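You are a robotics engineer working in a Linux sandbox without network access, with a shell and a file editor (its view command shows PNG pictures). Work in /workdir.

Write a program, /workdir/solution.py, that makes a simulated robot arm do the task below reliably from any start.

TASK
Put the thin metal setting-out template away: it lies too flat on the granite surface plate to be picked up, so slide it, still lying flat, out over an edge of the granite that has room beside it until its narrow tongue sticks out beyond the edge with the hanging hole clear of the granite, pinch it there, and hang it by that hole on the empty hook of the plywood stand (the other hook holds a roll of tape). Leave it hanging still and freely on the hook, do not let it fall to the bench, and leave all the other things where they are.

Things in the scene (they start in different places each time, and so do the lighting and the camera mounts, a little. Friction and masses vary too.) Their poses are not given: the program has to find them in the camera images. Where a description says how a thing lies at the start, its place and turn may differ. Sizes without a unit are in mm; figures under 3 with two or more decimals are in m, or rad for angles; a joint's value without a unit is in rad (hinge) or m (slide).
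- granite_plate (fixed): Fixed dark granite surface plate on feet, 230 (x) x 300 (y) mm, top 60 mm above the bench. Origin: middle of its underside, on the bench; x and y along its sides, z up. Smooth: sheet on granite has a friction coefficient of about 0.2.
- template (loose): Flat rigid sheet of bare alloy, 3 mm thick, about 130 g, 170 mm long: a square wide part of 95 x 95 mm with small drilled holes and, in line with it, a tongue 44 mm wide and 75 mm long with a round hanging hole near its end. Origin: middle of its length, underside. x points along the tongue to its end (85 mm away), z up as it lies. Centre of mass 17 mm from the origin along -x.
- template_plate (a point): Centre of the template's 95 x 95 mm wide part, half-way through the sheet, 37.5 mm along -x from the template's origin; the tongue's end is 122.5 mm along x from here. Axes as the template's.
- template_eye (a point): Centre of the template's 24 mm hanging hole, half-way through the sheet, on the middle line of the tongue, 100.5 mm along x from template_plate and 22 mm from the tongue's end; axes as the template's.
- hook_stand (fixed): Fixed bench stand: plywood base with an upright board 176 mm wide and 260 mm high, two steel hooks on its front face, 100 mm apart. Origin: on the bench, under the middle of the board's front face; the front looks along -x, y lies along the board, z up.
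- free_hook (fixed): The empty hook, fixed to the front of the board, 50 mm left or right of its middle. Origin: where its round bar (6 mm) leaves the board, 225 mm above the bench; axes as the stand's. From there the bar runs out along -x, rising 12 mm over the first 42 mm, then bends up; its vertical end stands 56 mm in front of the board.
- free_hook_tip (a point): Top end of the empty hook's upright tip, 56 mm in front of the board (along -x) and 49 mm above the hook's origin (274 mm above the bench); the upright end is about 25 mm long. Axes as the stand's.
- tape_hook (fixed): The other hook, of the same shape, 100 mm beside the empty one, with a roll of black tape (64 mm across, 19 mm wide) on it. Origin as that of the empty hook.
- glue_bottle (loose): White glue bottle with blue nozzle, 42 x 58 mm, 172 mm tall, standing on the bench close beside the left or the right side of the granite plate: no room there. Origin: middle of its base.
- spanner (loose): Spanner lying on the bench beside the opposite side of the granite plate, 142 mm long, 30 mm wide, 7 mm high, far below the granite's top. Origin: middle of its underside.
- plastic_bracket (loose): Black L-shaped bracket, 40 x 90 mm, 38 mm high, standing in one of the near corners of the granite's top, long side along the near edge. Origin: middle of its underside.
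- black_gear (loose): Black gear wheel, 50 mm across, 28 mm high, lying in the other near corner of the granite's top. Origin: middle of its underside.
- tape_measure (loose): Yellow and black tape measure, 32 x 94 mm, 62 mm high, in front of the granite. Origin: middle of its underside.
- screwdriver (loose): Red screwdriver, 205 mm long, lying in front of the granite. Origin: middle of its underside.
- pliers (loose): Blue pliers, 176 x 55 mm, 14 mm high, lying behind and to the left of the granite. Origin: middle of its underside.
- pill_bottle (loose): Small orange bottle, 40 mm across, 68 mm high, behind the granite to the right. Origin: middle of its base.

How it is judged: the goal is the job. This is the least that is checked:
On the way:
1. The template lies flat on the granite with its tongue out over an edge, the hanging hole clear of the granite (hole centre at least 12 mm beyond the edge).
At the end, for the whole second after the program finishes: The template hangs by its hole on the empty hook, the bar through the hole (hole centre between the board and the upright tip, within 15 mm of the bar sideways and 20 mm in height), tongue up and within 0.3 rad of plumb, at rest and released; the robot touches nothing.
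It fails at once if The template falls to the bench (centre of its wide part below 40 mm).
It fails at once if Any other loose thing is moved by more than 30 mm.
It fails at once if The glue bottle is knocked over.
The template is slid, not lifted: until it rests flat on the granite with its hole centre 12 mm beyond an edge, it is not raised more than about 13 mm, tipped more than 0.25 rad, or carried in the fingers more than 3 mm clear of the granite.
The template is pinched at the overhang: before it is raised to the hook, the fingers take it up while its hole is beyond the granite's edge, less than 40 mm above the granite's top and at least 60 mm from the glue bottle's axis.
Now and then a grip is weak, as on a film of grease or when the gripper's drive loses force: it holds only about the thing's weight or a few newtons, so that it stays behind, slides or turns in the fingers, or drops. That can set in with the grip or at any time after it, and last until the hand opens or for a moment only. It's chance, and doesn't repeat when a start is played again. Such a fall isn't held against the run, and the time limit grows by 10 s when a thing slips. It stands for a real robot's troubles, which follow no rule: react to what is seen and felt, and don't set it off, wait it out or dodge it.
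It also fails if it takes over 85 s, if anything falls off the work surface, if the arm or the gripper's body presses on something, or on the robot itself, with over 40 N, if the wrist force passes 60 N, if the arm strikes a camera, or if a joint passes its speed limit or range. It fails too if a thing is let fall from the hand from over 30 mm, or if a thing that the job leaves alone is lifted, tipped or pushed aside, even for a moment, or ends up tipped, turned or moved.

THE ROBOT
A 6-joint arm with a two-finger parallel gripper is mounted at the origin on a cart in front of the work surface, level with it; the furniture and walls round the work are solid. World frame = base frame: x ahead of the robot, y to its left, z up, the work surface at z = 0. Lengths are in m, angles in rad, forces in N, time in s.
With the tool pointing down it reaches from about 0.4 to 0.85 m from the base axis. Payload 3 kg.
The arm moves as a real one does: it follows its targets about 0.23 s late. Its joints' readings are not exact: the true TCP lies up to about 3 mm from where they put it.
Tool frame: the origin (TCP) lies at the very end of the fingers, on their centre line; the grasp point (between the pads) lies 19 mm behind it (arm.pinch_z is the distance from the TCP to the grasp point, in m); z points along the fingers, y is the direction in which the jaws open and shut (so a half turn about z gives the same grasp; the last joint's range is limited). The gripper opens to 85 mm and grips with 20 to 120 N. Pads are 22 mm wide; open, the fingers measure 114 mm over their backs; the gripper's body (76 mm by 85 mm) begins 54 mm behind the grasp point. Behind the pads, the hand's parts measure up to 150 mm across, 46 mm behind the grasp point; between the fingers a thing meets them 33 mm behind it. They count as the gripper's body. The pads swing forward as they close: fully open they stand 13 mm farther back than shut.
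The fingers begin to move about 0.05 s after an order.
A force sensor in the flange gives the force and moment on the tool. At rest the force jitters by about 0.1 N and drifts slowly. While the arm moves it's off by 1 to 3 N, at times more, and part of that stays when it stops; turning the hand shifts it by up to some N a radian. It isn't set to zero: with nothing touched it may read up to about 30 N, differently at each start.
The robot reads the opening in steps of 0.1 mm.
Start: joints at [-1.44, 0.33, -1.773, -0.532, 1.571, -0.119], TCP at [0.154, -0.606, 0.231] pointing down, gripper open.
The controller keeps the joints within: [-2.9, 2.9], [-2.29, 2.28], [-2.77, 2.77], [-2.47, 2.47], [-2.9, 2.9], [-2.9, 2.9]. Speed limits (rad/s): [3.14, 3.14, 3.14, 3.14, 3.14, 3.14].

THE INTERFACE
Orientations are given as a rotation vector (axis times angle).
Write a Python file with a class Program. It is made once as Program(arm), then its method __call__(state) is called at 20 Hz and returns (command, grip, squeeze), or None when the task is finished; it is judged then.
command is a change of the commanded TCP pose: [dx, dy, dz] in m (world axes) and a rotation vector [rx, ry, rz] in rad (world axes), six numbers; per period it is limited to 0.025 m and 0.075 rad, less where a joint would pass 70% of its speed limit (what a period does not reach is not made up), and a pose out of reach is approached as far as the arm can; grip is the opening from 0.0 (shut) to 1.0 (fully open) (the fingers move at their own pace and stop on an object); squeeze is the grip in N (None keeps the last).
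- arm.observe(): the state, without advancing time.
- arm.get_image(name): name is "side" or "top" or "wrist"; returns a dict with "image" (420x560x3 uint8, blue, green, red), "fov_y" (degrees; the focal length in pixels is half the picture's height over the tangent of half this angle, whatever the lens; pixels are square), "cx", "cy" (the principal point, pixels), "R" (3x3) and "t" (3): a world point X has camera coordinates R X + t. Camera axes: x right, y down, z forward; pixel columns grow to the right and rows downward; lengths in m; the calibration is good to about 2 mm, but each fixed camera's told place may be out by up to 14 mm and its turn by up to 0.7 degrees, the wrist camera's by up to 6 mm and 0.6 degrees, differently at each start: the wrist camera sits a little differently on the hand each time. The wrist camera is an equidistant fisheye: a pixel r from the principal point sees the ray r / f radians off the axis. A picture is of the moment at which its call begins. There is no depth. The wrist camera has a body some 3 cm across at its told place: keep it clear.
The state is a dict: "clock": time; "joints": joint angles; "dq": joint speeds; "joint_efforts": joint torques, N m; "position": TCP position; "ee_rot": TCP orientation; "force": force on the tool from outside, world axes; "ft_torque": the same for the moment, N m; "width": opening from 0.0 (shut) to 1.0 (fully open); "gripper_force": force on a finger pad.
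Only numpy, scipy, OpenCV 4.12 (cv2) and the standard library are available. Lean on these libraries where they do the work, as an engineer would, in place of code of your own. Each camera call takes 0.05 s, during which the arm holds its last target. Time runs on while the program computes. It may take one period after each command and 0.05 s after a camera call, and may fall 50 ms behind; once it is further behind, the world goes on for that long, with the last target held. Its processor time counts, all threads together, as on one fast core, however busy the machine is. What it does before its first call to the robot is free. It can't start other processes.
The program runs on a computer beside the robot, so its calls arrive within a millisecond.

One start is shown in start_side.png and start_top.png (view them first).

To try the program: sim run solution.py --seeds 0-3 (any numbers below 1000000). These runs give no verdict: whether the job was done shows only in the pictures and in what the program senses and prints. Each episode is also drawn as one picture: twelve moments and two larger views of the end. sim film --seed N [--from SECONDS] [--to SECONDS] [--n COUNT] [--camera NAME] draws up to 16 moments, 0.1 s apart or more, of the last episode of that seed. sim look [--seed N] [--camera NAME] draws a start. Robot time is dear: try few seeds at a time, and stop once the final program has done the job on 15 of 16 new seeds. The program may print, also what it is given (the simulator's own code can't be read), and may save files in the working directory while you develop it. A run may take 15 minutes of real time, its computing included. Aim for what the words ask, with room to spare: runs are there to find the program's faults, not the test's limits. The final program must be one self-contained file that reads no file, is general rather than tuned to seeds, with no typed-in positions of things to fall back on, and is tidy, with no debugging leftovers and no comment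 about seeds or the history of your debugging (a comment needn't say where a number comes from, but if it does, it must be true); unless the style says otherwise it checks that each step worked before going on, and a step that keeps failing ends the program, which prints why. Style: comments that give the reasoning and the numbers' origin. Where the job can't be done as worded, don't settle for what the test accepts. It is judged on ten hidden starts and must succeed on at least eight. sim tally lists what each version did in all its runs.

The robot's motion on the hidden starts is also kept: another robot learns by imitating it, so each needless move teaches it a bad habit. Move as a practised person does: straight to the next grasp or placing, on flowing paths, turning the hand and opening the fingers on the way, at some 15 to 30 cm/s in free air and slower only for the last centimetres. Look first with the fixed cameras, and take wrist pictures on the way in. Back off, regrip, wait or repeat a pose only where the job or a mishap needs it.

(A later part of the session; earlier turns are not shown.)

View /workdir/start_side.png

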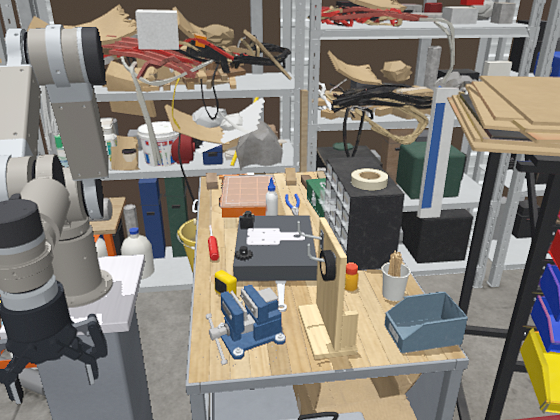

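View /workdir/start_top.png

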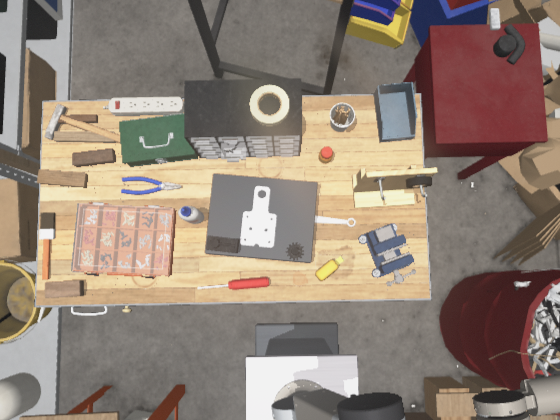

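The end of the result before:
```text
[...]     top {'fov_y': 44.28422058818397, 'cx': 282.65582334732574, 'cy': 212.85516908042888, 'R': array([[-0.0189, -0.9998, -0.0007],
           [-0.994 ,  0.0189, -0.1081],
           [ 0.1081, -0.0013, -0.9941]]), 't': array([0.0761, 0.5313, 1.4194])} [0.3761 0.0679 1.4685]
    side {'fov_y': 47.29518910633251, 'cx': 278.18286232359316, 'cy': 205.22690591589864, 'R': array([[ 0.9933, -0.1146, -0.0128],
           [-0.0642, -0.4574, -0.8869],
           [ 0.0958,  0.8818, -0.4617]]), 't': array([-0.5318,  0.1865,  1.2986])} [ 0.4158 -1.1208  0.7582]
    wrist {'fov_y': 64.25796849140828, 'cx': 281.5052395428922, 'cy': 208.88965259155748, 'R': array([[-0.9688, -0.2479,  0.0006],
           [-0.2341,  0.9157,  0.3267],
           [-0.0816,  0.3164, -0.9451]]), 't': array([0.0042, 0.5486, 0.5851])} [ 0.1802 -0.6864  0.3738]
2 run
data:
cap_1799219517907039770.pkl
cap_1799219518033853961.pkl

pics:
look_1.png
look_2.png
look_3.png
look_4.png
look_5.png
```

```bash
cd /workdir; rm data/*; cat > dev/cap.py <<'E'
import numpy as np, pickle, os, time
class Program:
    def __init__(s, arm): s.arm=arm
    def __call__(s, st):
        d={n:s.arm.get_image(n) for n in ("top","side","wrist")}
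        d['state']=st
        pickle.dump(d,open('/workdir/data/new.pkl','wb'))
        return None
E
for s in 0 1 2 3 4 5 6 7 8 9 10 11; do sim run dev/cap.py --seeds $s >/dev/null; mv data/new.pkl data/cap_$s.pkl; done
cat > dev/m.py <<'E'
import pickle,cv2,numpy as np
T=[];S=[]
for s in range(12):
    d=pickle.load(open(f'data/cap_{s}.pkl','rb'))
    T.append(cv2.resize(d['top']['image'][110:310,150:450],None,fx=2,fy=2,interpolation=cv2.INTER_CUBIC))
    S.append(cv2.resize(d['side']['image'][170:370,190:410],None,fx=2,fy=2,interpolation=cv2.INTER_CUBIC))
    for k in ('top','side'): print(s,k,(-d[k]['R'].T@d[k]['t']).round(3),end=' ')
    print()
cv2.imwrite('pics/T.png',np.vstack([np.hstack(T[i*3:i*3+3]) for i in range(4)]))
cv2.imwrite('pics/S.png',np.vstack([np.hstack(S[i*4:i*4+4]) for i in range(3)]))
E
python3 dev/m.py; python3 -c "import matplotlib" ; pip list 2>/dev/null
```

View /workdir/pics/T.png

View /workdir/pics/S.png

```text
0 top [0.386 0.076 1.479] 0 side [ 0.398 -1.125  0.734] 
1 top [0.376 0.068 1.469] 1 side [ 0.416 -1.121  0.758] 
2 top [0.369 0.057 1.506] 2 side [ 0.423 -1.121  0.755] 
3 top [0.384 0.057 1.5  ] 3 side [ 0.397 -1.12   0.753] 
4 top [0.38  0.065 1.462] 4 side [ 0.404 -1.122  0.759] 
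5 top [0.357 0.064 1.494] 5 side [ 0.422 -1.132  0.749] 
6 top [0.361 0.047 1.501] 6 side [ 0.398 -1.122  0.765] 
7 top [0.375 0.073 1.467] 7 side [ 0.398 -1.14   0.733] 
8 top [0.356 0.066 1.494] 8 side [ 0.424 -1.121  0.757] 
9 top [0.359 0.063 1.496] 9 side [ 0.415 -1.142  0.738] 
10 top [0.37  0.055 1.501] 10 side [ 0.412 -1.098  0.739] 
11 top [0.353 0.062 1.47 ] 11 side [ 0.406 -1.128  0.748] 
Traceback (most recent call last):
  File "<string>", line 1, in <module>
    import matplotlib
ModuleNotFoundError: No module named 'matplotlib'
```

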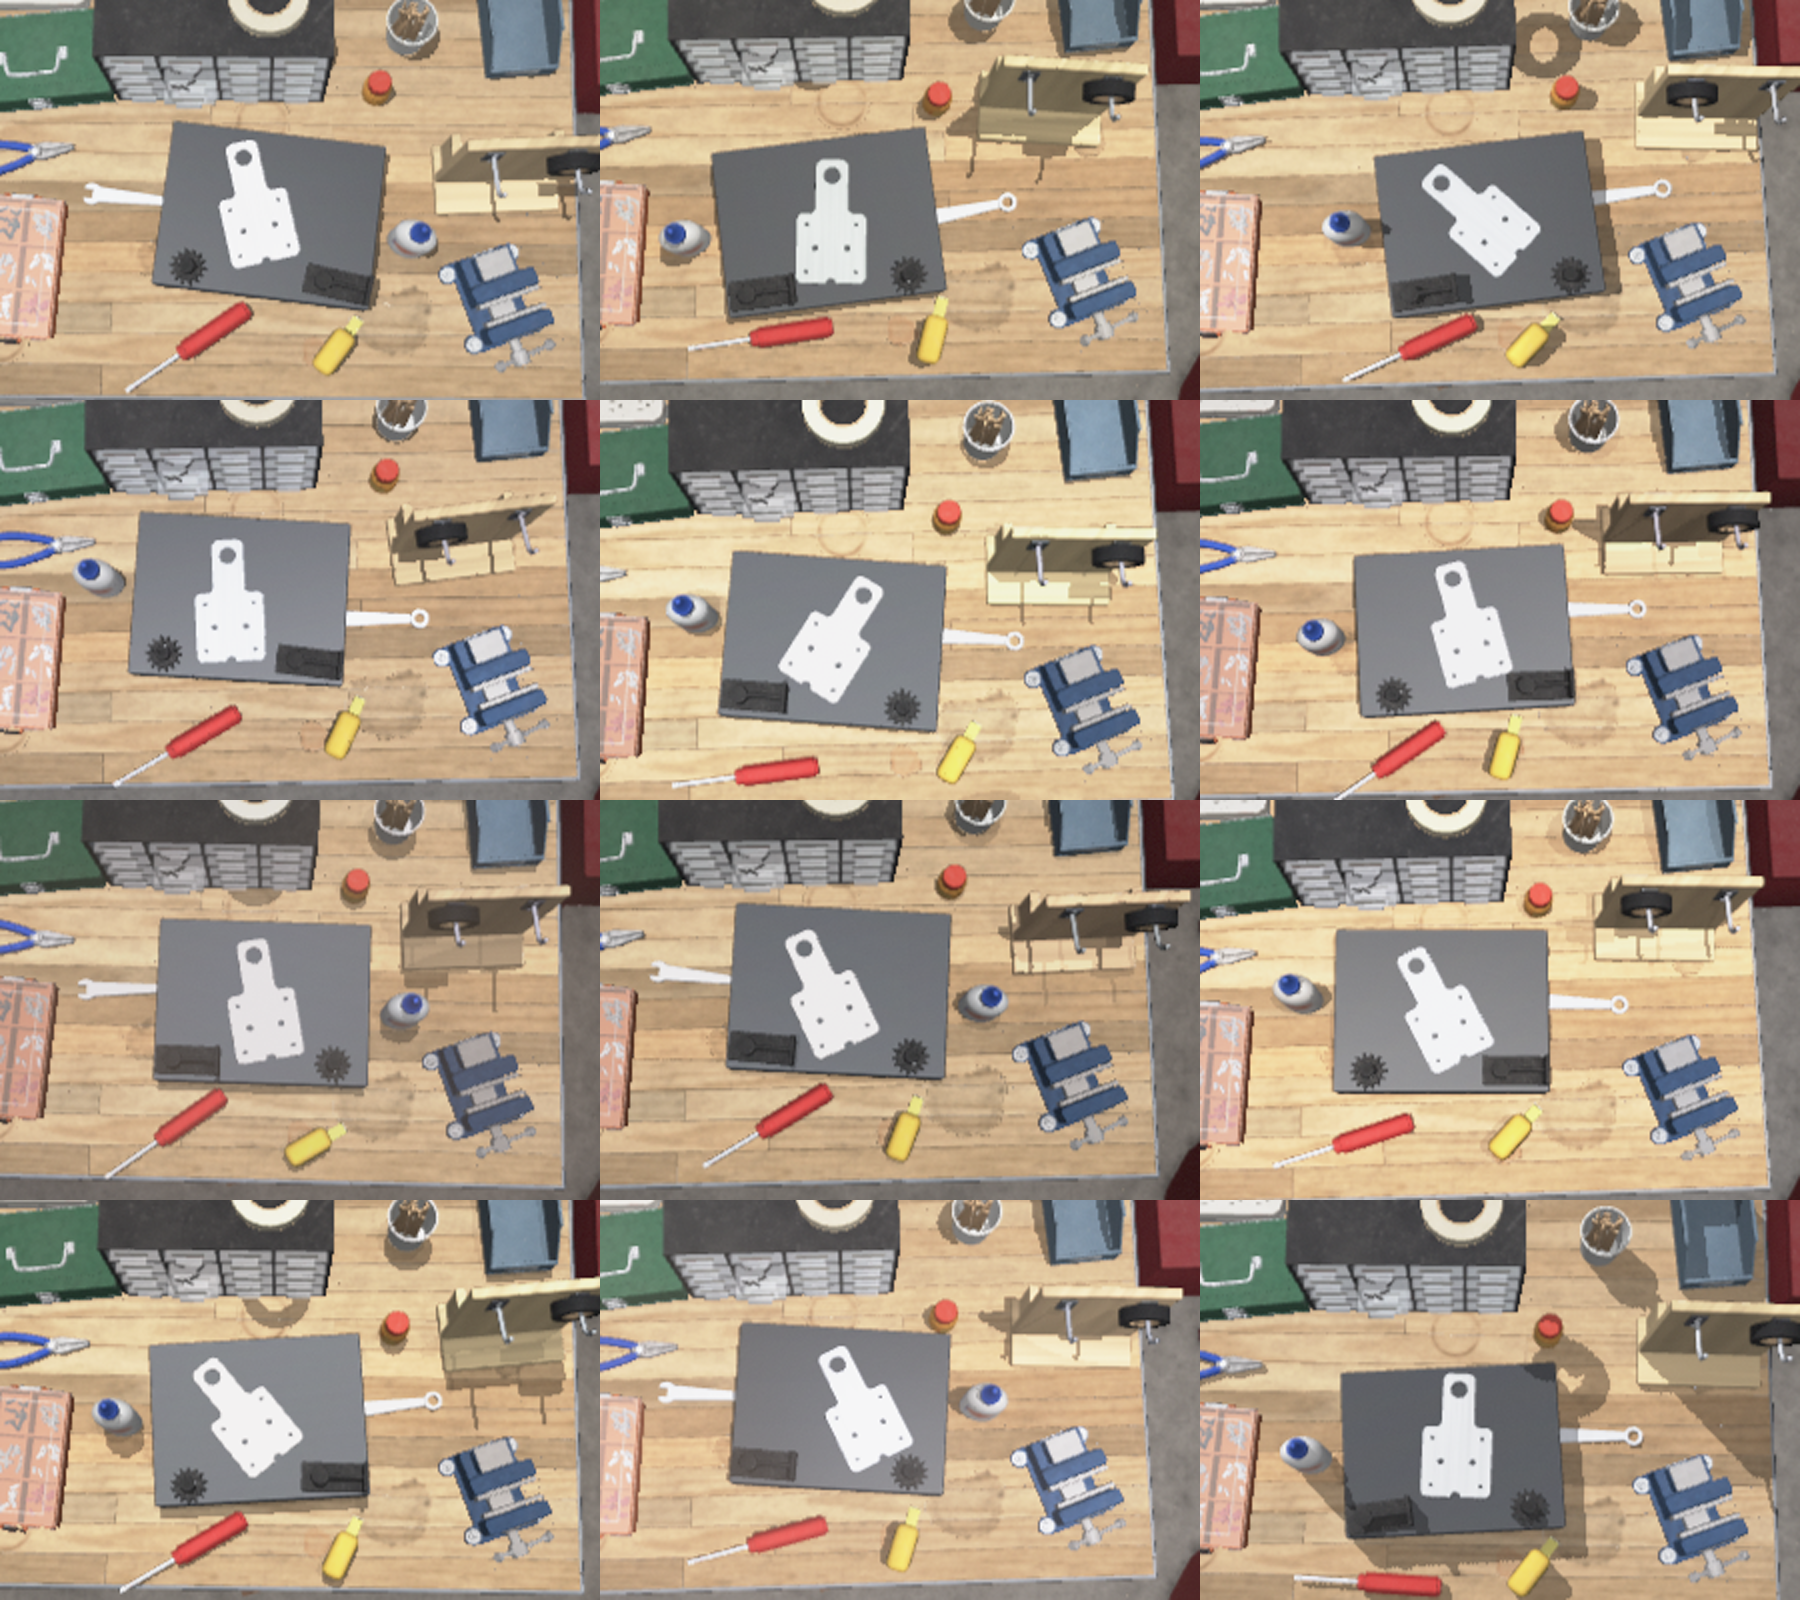

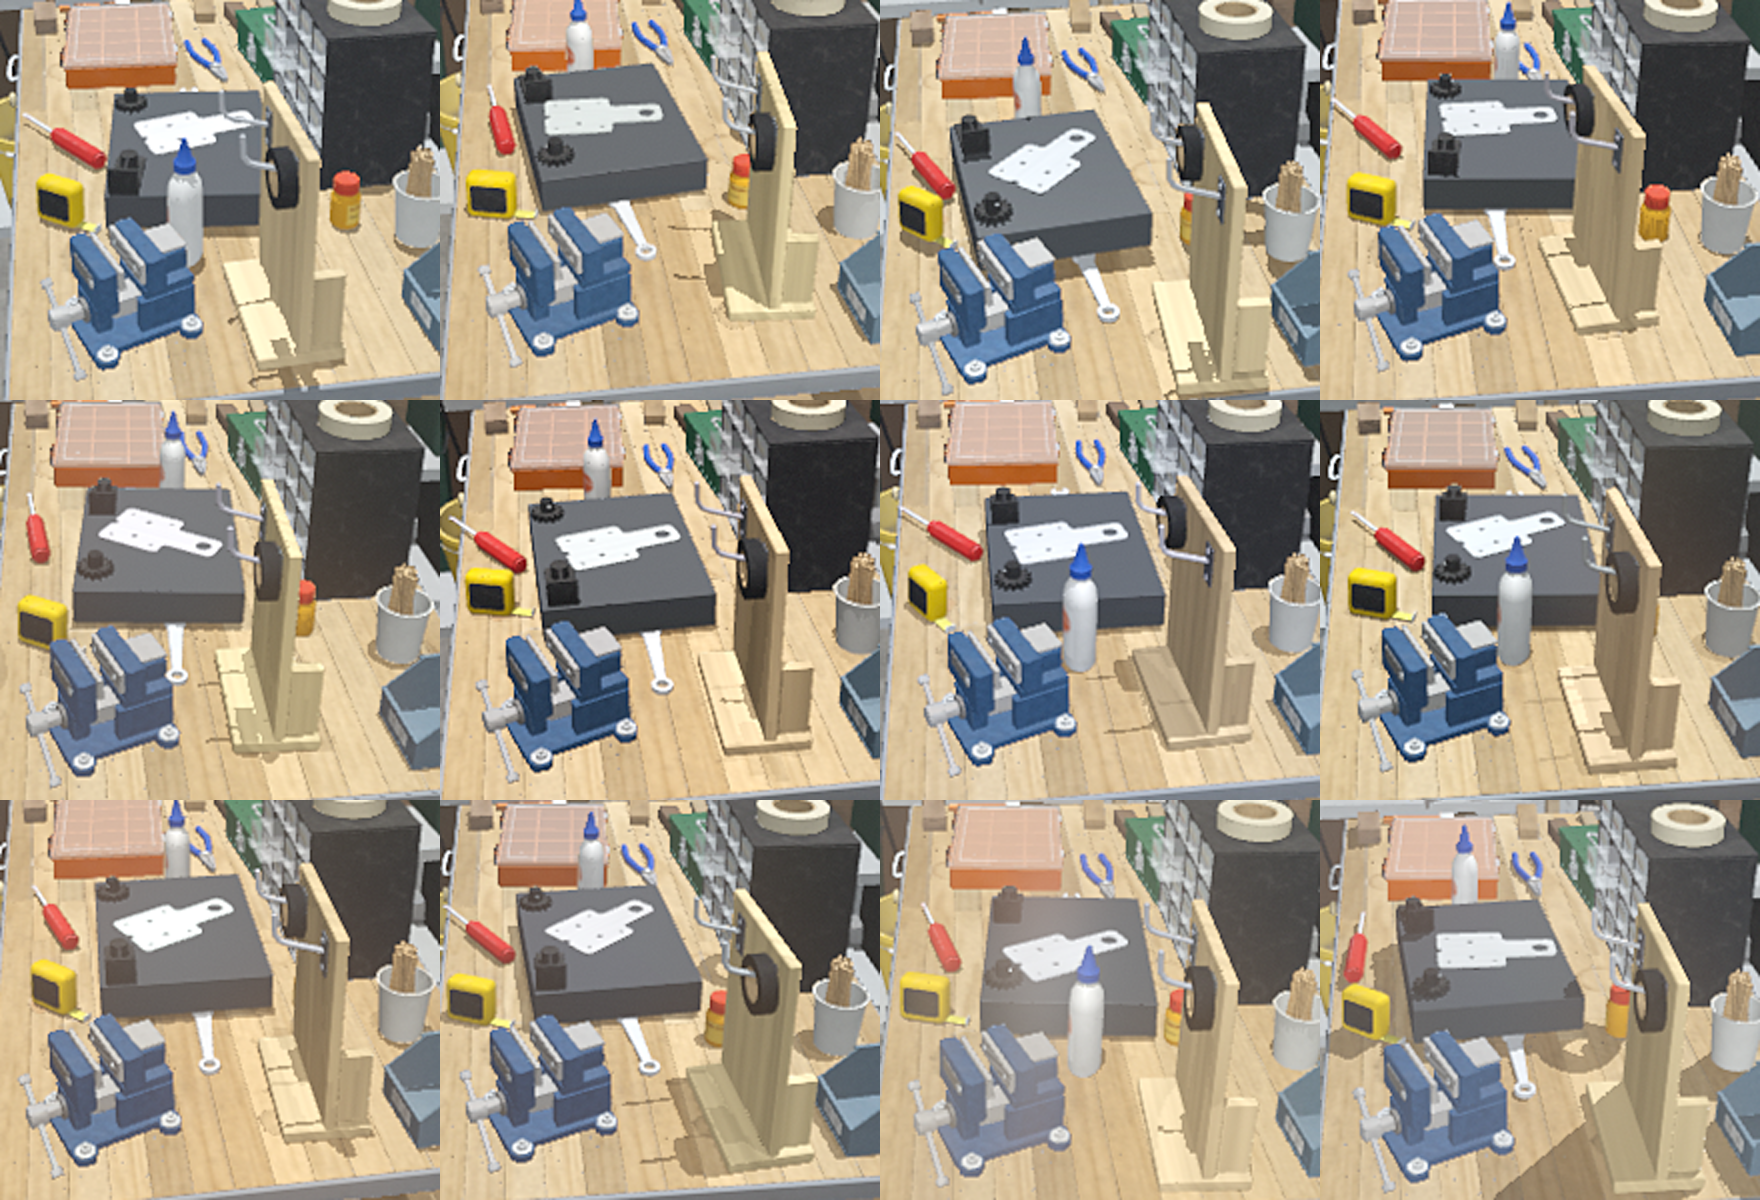

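```bash
cd /workdir; cat > dev/ortho.py <<'E'
import pickle,cv2,numpy as np,sys
def ortho(c,z,x0=0.25,x1=0.9,y0=-0.5,y1=0.5,res=0.001):
    xs=np.arange(x1,x0,-res); ys=np.arange(y1,y0,-res)
    X,Y=np.meshgrid(xs,ys,indexing='ij')
    P=np.stack([X,Y,np.full_like(X,z)],-1)@c['R'].T+c['t']
    f=210/np.tan(np.radians(c['fov_y'])/2)
    im=cv2.remap(c['image'],(f*P[...,0]/P[...,2]+c['cx']).astype('f4'),(f*P[...,1]/P[...,2]+c['cy']).astype('f4'),cv2.INTER_CUBIC)
    for x in np.arange(.3,.9,.1):
        r=int((x1-x)/res); cv2.line(im,(0,r),(im.shape[1],r),(0,255,0),1); cv2.putText(im,'%.1f'%x,(0,r),0,.5,(0,0,255),2)
    for y in np.arange(-.4,.5,.1):
        r=int((y1-y)/res); cv2.line(im,(r,0),(r,im.shape[0]),(0,255,0),1); cv2.putText(im,'%.1f'%y,(r,15),0,.5,(0,0,255),2)
    return im
o=[]
for s in (0,3):
    d=pickle.load(open(f'data/cap_{s}.pkl','rb'))
    o.append(np.hstack([ortho(d['top'],0.03),ortho(d['top'],0.26)]))
cv2.imwrite('pics/o.png',np.vstack(o))
W=[pickle.load(open(f'data/cap_{s}.pkl','rb'))['wrist']['image'][250:] for s in range(12)]
cv2.imwrite('pics/W.png',np.vstack([np.hstack(W[i*3:i*3+3]) for i in range(4)]))
from scipy.spatial.transform import Rotation as Ro
R=Ro.from_rotvec(d['state']['ee_rot']).as_matrix(); c=d['wrist']
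print(R, R.T@(-c['R'].T@c['t']-d['state']['position']), (c['R']@R))
E
python3 dev/ortho.py
```

View /workdir/pics/o.png

View /workdir/pics/W.png

```text
[[ 2.47194681e-01 -9.68965825e-01 -1.41027462e-04]
 [-9.68965101e-01 -2.47194670e-01  1.19486861e-03]
 [-1.19264808e-03 -1.58714475e-04 -9.99999276e-01]] [ 0.08468655 -0.00493634 -0.14312718] [[ 7.24594441e-04  9.99999418e-01 -7.99504556e-04]
 [-9.45516805e-01  4.24819356e-04 -3.25573019e-01]
 [-3.25572490e-01  9.91853393e-04  9.45516562e-01]]
```

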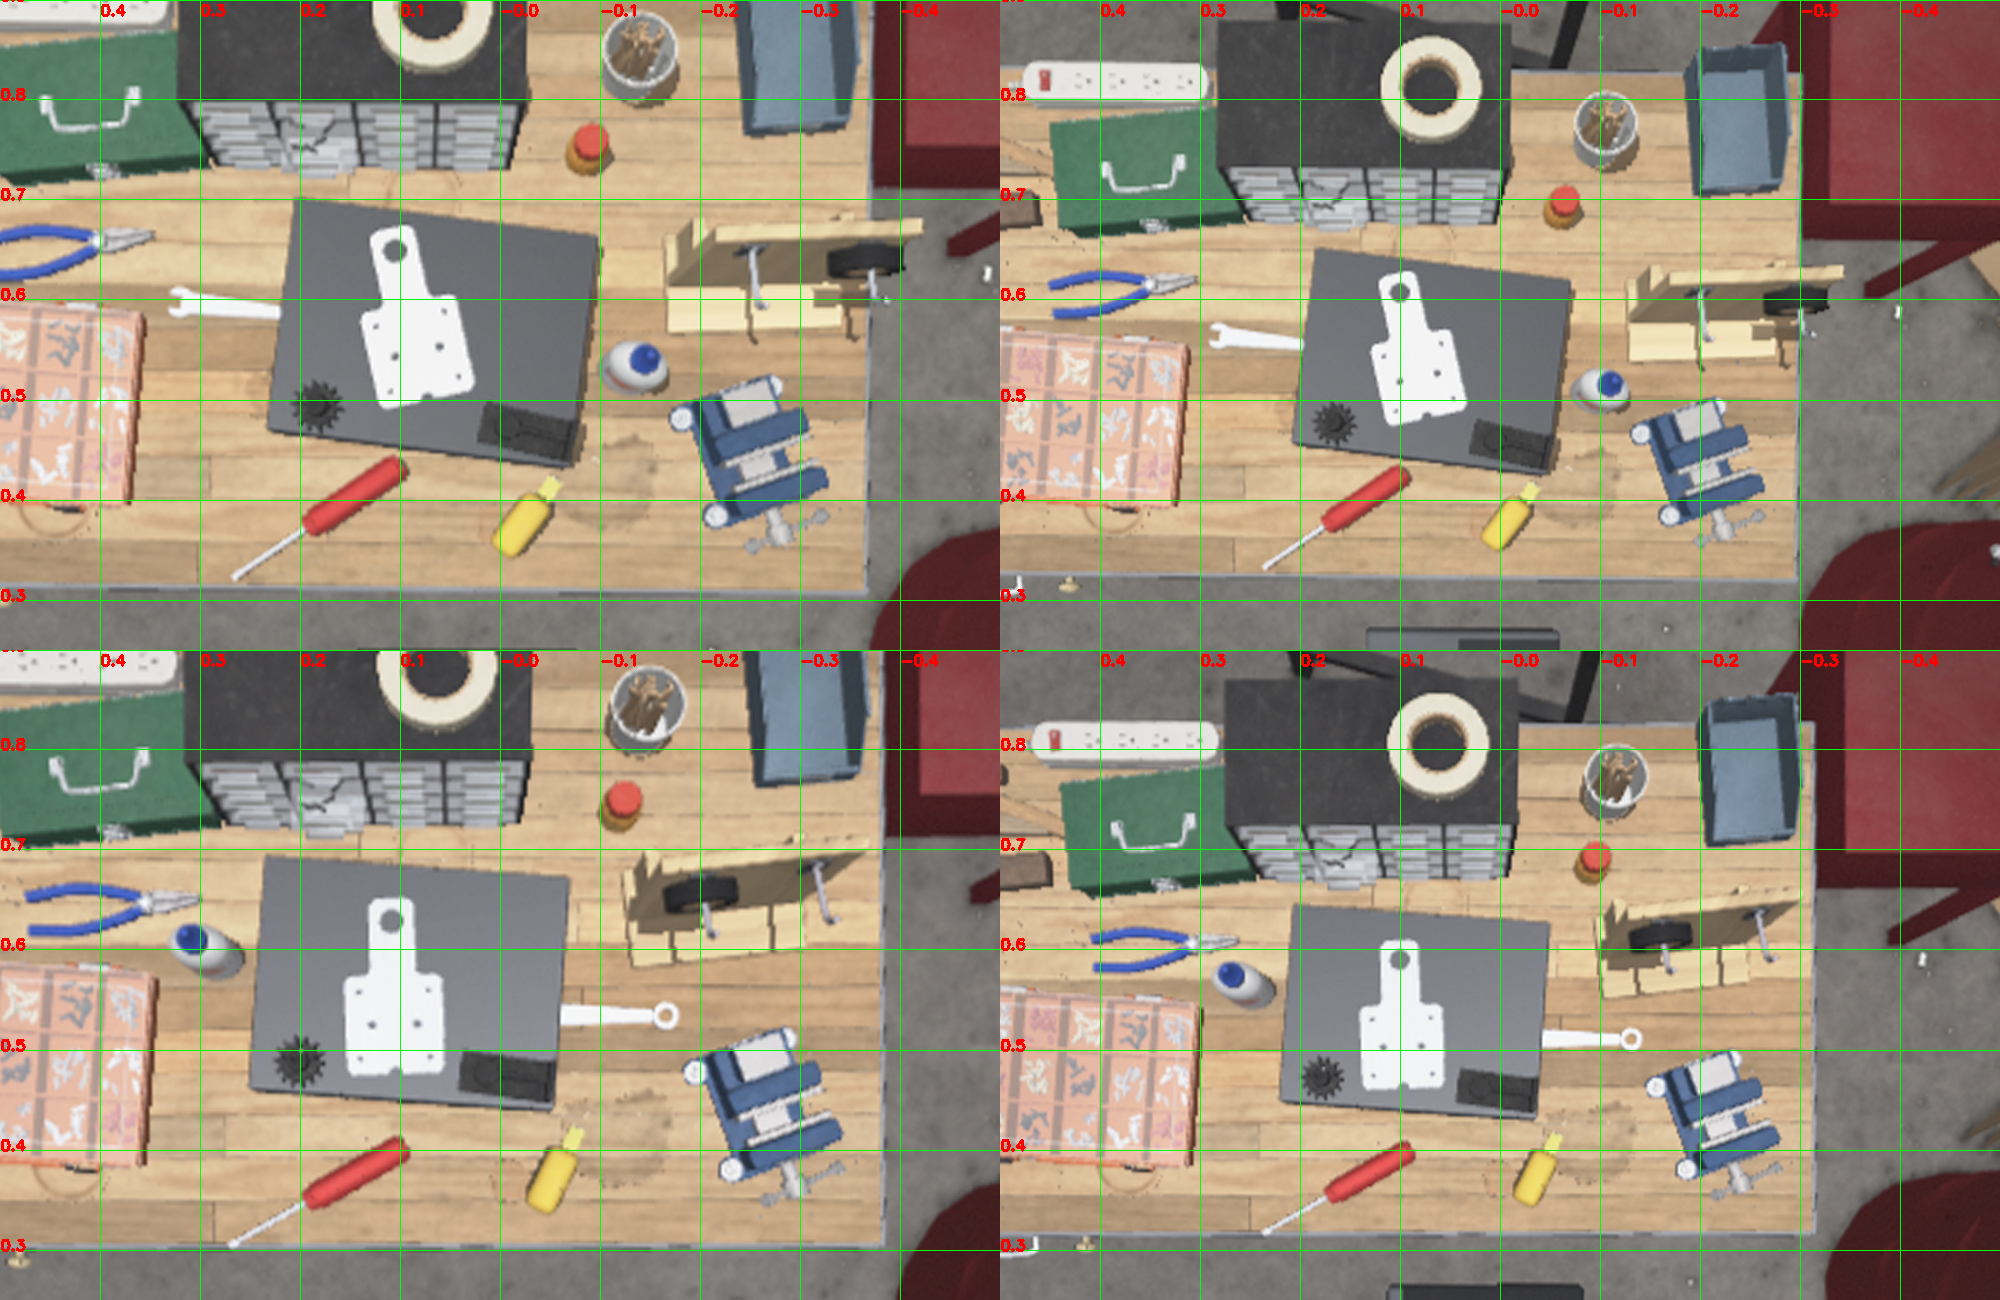

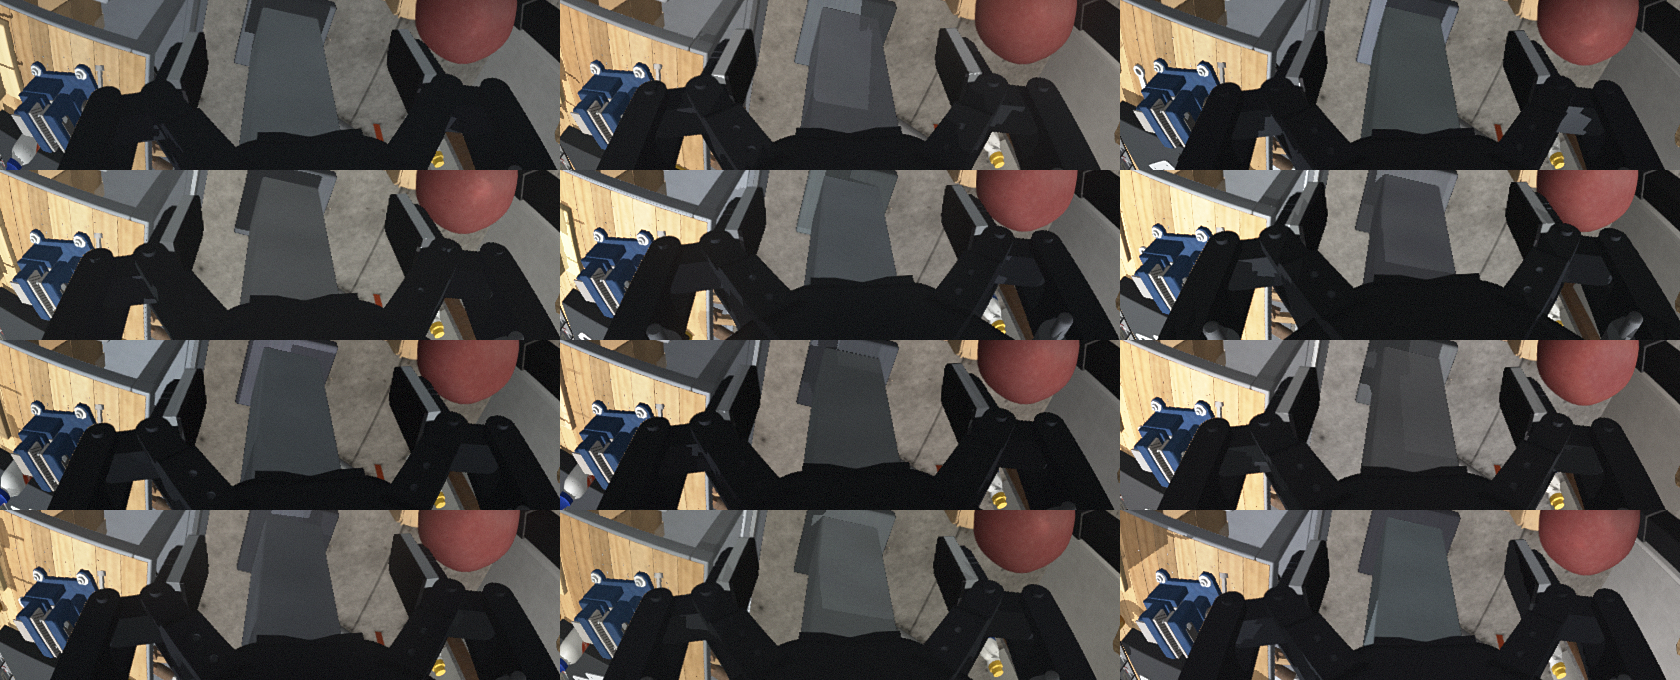

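```bash
cd /workdir; cat > dev/explore.py <<'E'
import numpy as np, pickle
from scipy.spatial.transform import Rotation as Ro, Slerp
def hand(yaw,pitch): return Ro.from_euler('z',yaw)*Ro.from_euler('y',-pitch)*Ro.from_euler('x',np.pi)
class Program:
    def __init__(s, arm): s.arm=arm; s.g=s.run(); s.log=[]; s.pics=[]; s.grip=1.
    def __call__(s, st):
        s.st=st
        if not s.log: s.p=st['position'].copy(); s.R=Ro.from_rotvec(st['ee_rot'])
        s.log.append(dict(st,cp=s.p.copy(),cR=s.R.as_rotvec()))
        r=next(s.g,None)
        if r is None: pickle.dump((s.log,s.pics),open('/workdir/data/explore.pkl','wb'))
        return r
    def pic(s,n='wrist'): s.pics.append(dict(s.arm.get_image(n),name=n,st=s.st))
    def go(s,p,R,T,every=0,wait=8):
        p0=s.p.copy(); sl=Slerp([0,1],Ro.concatenate([s.R,R])); n=int(T*20)
        for i in list(range(1,n+1))+[n]*wait:
            u=i/n; u=u*u*(3-2*u); q=p0+(np.array(p)-p0)*u; Q=sl(u)
            c=np.r_[q-s.p,(Q*s.R.inv()).as_rotvec()]; s.p=q; s.R=Q
            yield c,s.grip,None
            if every and i%every==0 and i<n: s.pic()
    def run(s):
        s.pic('top'); s.pic('side'); s.pic()
        yield from s.go([.42,-.25,.32],hand(-.2,.4),2.5,10); s.pic()
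        s.grip=.6
        yield from s.go([.52,.1,.2],hand(0,0),2,10); s.pic()
        yield from s.go([.53,.1,.09],hand(0,0),1); s.pic()
        s.grip=.3
        yield from s.go([.53,.06,.14],hand(-1.4,0),2); s.pic()
        s.grip=.52
        yield from s.go([.45,-.1,.33],hand(-.3,.3),2); s.pic()
        yield from s.go([.50,-.245,.30],hand(.15,.6),1.5); s.pic()
        yield from s.go([.50,-.245,.27],hand(.15,1.1),1.2); s.pic(); s.pic('side'); s.pic('top')
        yield from s.go([.50,-.245,.26],hand(.15,1.45),1.); s.pic(); s.pic('side'); s.pic('top')
E
sim run dev/explore.py --seeds 3
cat > dev/m2.py <<'E'
import pickle,cv2,numpy as np
log,pics=pickle.load(open('data/explore.pkl','rb'))
I=[p['image'].copy() for p in pics]
for i,im in enumerate(I): cv2.putText(im,str(i),(5,20),0,.7,(0,0,255),2)
I=I[3:]
while len(I)%4: I.append(I[0]*0)
cv2.imwrite('pics/e.png',np.vstack([np.hstack(I[i:i+4]) for i in range(0,len(I),4)]))
np.set_printoptions(precision=4,suppress=True,linewidth=200)
for l in log[::6]: print('%.2f'%l['clock'],l['joints'],(l['position']-l['cp'])*1000,l['force'].round(1),'%.3f'%l['width'])
E
python3 dev/m2.py
```

View /workdir/pics/e.png

```text
seed 3: ran (18.8 s)
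  peaks (forces smoothed over 0.04 s; joint_speed as a share of its limit): {'wrist_N': 1.04, 'joint_speed': 0.47}
seed 3 drawn, picture: /workdir/pics/film_15_3.png
1 run
0.00 [-1.44    0.3304 -1.7733 -0.5317  1.5708 -0.119 ] [0. 0. 0.] [3.7 0.3 0.9] 1.000
0.45 [-1.44    0.3268 -1.7793 -0.5328  1.5708 -0.1221] [-10.7798 -12.1942  -4.1251] [ 2.9 -0.3 -0.4] 1.000
0.80 [-1.4079  0.261  -1.865  -0.5801  1.5913 -0.1725] [-18.1358 -24.0435  -5.4759] [ 3.5 -0.3 -0.4] 1.000
1.10 [-1.3583  0.1712 -1.9764 -0.6363  1.6208 -0.2409] [-28.9925 -39.4046  -9.1019] [ 3.5 -0.2  0. ] 1.000
1.45 [-1.2716  0.0426 -2.1203 -0.7047  1.6658 -0.3349] [-30.8066 -42.3722  -9.6984] [ 3.6 -0.7  0.3] 1.000
1.75 [-1.1706 -0.0682 -2.2303 -0.7578  1.7079 -0.4124] [-33.757  -46.9635 -10.7248] [ 3.4 -0.7  1.1] 1.000
2.10 [-1.0451 -0.1612 -2.3165 -0.8115  1.7467 -0.4782] [-29.3872 -40.782   -9.3372] [ 1.3 -0.6  0. ] 1.000
2.45 [-0.9147 -0.2121 -2.3662 -0.8693  1.774  -0.5235] [-18.8488 -26.3455  -5.7069] [ 2.4 -0.2 -0.2] 1.000
2.75 [-0.8359 -0.2232 -2.3825 -0.9086  1.7857 -0.5449] [-11.4944 -16.1432  -3.3395] [ 2.9 -0.1 -0.2] 1.000
3.05 [-0.7979 -0.2241 -2.3873 -0.9285  1.7901 -0.5541] [-1.4051 -2.2413  0.0452] [ 2.4 -0.   0.1] 1.000
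3.40 [-0.7932 -0.2241 -2.3878 -0.9311  1.7906 -0.5553] [-0.7374 -2.8426  1.4117] [ 2.1 -0.9 -0.4] 0.935
3.70 [-0.7645 -0.2259 -2.3944 -0.9311  1.7799 -0.5395] [ -6.4452 -24.9008   9.6971] [ 2.1 -0.5 -0. ] 0.600
4.05 [-0.6458 -0.2264 -2.4111 -0.9309  1.7221 -0.4579] [-10.3647 -42.7964  19.8741] [ 1.6 -0.9  1. ] 0.600
4.35 [-0.478  -0.1962 -2.4131 -0.9095  1.656  -0.3385] [-15.274  -55.2763  23.0276] [ 2.4 -1.2 -0. ] 0.600
4.70 [-0.2776 -0.1136 -2.37   -0.8669  1.5989 -0.1912] [-16.0157 -53.1904  20.7086] [2.3 0.1 1.4] 0.600
5.05 [-0.096   0.0069 -2.274  -0.8029  1.5731 -0.0572] [-11.4499 -36.5441  15.21  ] [ 3.  -0.4 -0.3] 0.600
5.35 [ 0.      0.0924 -2.1933 -0.7524  1.5704  0.0128] [ -7.7732 -23.3487  10.5738] [ 2.9 -0.   0.1] 0.600
5.65 [ 0.0435  0.1425 -2.1428 -0.7205  1.5704  0.0445] [-1.0928 -3.2177  1.9881] [2.9 0.1 0.2] 0.600
6.00 [ 0.0488  0.1496 -2.1354 -0.7158  1.5704  0.0488] [-0.3087 -0.4281  3.7039] [ 2.1 -0.2  0.1] 0.600
6.30 [ 0.049   0.1809 -2.1432 -0.7574  1.5704  0.0489] [-0.0813 -0.1546 28.9159] [ 2.3 -0.   1.3] 0.600
6.60 [ 0.049   0.2884 -2.1814 -0.9021  1.5704  0.0489] [-0.5212  0.0367 36.0982] [2.7 0.2 1.7] 0.600
6.90 [ 0.049   0.413  -2.2052 -1.05    1.5704  0.049 ] [ 0.9373  0.2088 18.0072] [ 2.3  0.1 -0.1] 0.600
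7.20 [ 0.049   0.4592 -2.2142 -1.1044  1.5704  0.0489] [0.6427 0.1927 2.4748] [2.8 0.2 0.6] 0.600
7.55 [ 0.049   0.4634 -2.2164 -1.1103  1.5704  0.0494] [ 0.0745  1.2933 -0.6021] [ 2.3 -0.2 -0.2] 0.357
7.85 [ 0.0489  0.4613 -2.2168 -1.1095  1.5704  0.13  ] [ 0.0991  6.4015 -6.2129] [2.2 0.3 1. ] 0.300
8.15 [ 0.0387  0.4376 -2.2168 -1.0844  1.5704  0.3242] [-0.3307  8.7229 -9.2406] [ 3.1  0.7 -0.5] 0.300
8.45 [ 0.0235  0.4048 -2.2168 -1.0492  1.5704  0.5929] [ -1.2895   9.5478 -11.0957] [ 2.5  0.3 -0.4] 0.300
8.75 [ 0.0071  0.3702 -2.2168 -1.0102  1.5704  0.8834] [ -3.1811   9.1986 -12.2528] [ 3.1  0.7 -0.6] 0.300
9.05 [-0.0076  0.3401 -2.2139 -0.9747  1.5704  1.1421] [ -4.1333   7.6724 -11.2047] [ 3.2  1.  -1.1] 0.300
9.35 [-0.0175  0.3205 -2.2097 -0.9507  1.5704  1.3153] [-4.0285  4.9104 -7.7244] [ 2.9  0.2 -0.4] 0.300
9.65 [-0.0239  0.3097 -2.2025 -0.938   1.5704  1.3678] [-1.4983  1.4674 -2.0111] [ 3.5 -0.1 -0.7] 0.300
10.00 [-0.0271  0.3048 -2.1999 -0.9344  1.5688  1.3725] [ 2.0286  3.8964 -4.4735] [ 3.6  0.3 -0.4] 0.516
10.30 [-0.0402  0.2647 -2.2109 -0.9262  1.556   1.2946] [ 10.9238  14.657  -14.3145] [ 3.  -0.1  0. ] 0.520
10.60 [-0.0757  0.1672 -2.253  -0.9094  1.5304  1.0981] [ 14.9773  22.3522 -23.2889] [ 3.5 -0.1 -0.6] 0.520
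10.90 [-0.1349  0.0331 -2.3032 -0.8878  1.5114  0.8146] [ 16.5489  25.2768 -26.6249] [ 3.  -0.  -0.3] 0.520
11.20 [-0.2152 -0.109  -2.3419 -0.8576  1.51    0.492 ] [ 15.0875  21.8625 -24.3089] [ 3.8  0.9 -0.1] 0.520
11.50 [-0.3029 -0.2302 -2.3571 -0.8151  1.5413  0.1908] [ 11.2128  15.3225 -16.5876] [ 2.9  0.3 -0.1] 0.520
11.80 [-0.3708 -0.3062 -2.3574 -0.7743  1.5769 -0.0176] [ 4.1677  4.5146 -4.8927] [ 2.5  0.6 -0.8] 0.520
12.10 [-0.3926 -0.3276 -2.3575 -0.7597  1.5941 -0.0829] [ 0.4028 -0.46    0.7186] [ 2.6  0.1 -0.3] 0.520
12.45 [-0.3965 -0.3292 -2.3575 -0.7584  1.5996 -0.0936] [-2.2139  6.0542  2.5184] [ 2.9  0.5 -0.5] 0.520
12.75 [-0.4395 -0.3011 -2.3759 -0.8321  1.6375 -0.1748] [-7.8103 22.2769  7.2967] [ 2.7  0.5 -0. ] 0.520
13.05 [-0.5368 -0.2128 -2.4003 -0.9874  1.7337 -0.3553] [-10.1765  30.771    8.9898] [ 2.4  1.  -0.2] 0.520
13.35 [-0.6496 -0.0896 -2.4033 -1.1341  1.8638 -0.568 ] [-11.0936  30.3194   5.3599] [ 2.6 -0.3  0.8] 0.520
13.65 [-0.7372  0.0189 -2.3751 -1.2124  1.9795 -0.7439] [-7.9052 18.9354  1.4854] [ 2.9  0.5 -0.2] 0.520
13.95 [-0.7746  0.0704 -2.349  -1.2358  2.0334 -0.8239] [-1.9972  3.1328 -0.152 ] [ 2.1  0.6 -0.1] 0.520
14.30 [-0.7792  0.0795 -2.3423 -1.24    2.0408 -0.8345] [-0.1965  0.0924  0.9244] [ 2.2  0.5 -0.5] 0.520
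14.60 [-0.7929  0.1128 -2.3614 -1.326   2.077  -0.8348] [ 2.188  -2.2649  9.7319] [ 2.   0.1 -0.2] 0.520
14.90 [-0.8373  0.2662 -2.4355 -1.6399  2.199  -0.8265] [ 3.1886 -3.3501 11.2856] [ 1.5 -0.5 -0.5] 0.520
15.20 [-0.8887  0.5369 -2.4678 -2.0666  2.3511 -0.7784] [ 3.3476 -3.8949  9.5198] [ 2.3 -0.5  1.5] 0.520
15.50 [-0.9196  0.7491 -2.4459 -2.3506  2.4511 -0.7201] [ 0.6297 -0.9659  2.205 ] [ 3.1  0.5 -0.4] 0.520
15.80 [-0.9255  0.7936 -2.4344 -2.4073  2.4713 -0.7017] [ 0.0413 -0.2362  0.6987] [ 3.8 -0.3  0.5] 0.520
16.25 [-0.9299  0.8203 -2.4219 -2.4391  2.4862 -0.688 ] [ 0.2363 -0.6949  2.8966] [2.5 0.4 0.8] 0.520
16.55 [-0.9682  0.8783 -2.3424 -2.4638  2.5806 -0.6627] [  3.2131 -16.6155  15.0079] [ 2.7  0.2 -1.2] 0.520
16.85 [-1.0221  0.9438 -2.2134 -2.4638  2.7123 -0.6267] [  4.85   -43.0363  30.872 ] [ 2.5  0.4 -1.9] 0.520
17.15 [-1.0507  0.9835 -2.1319 -2.4639  2.7839 -0.6003] [  3.9337 -58.0116  37.632 ] [ 3.1  0.6 -0.5] 0.520
```

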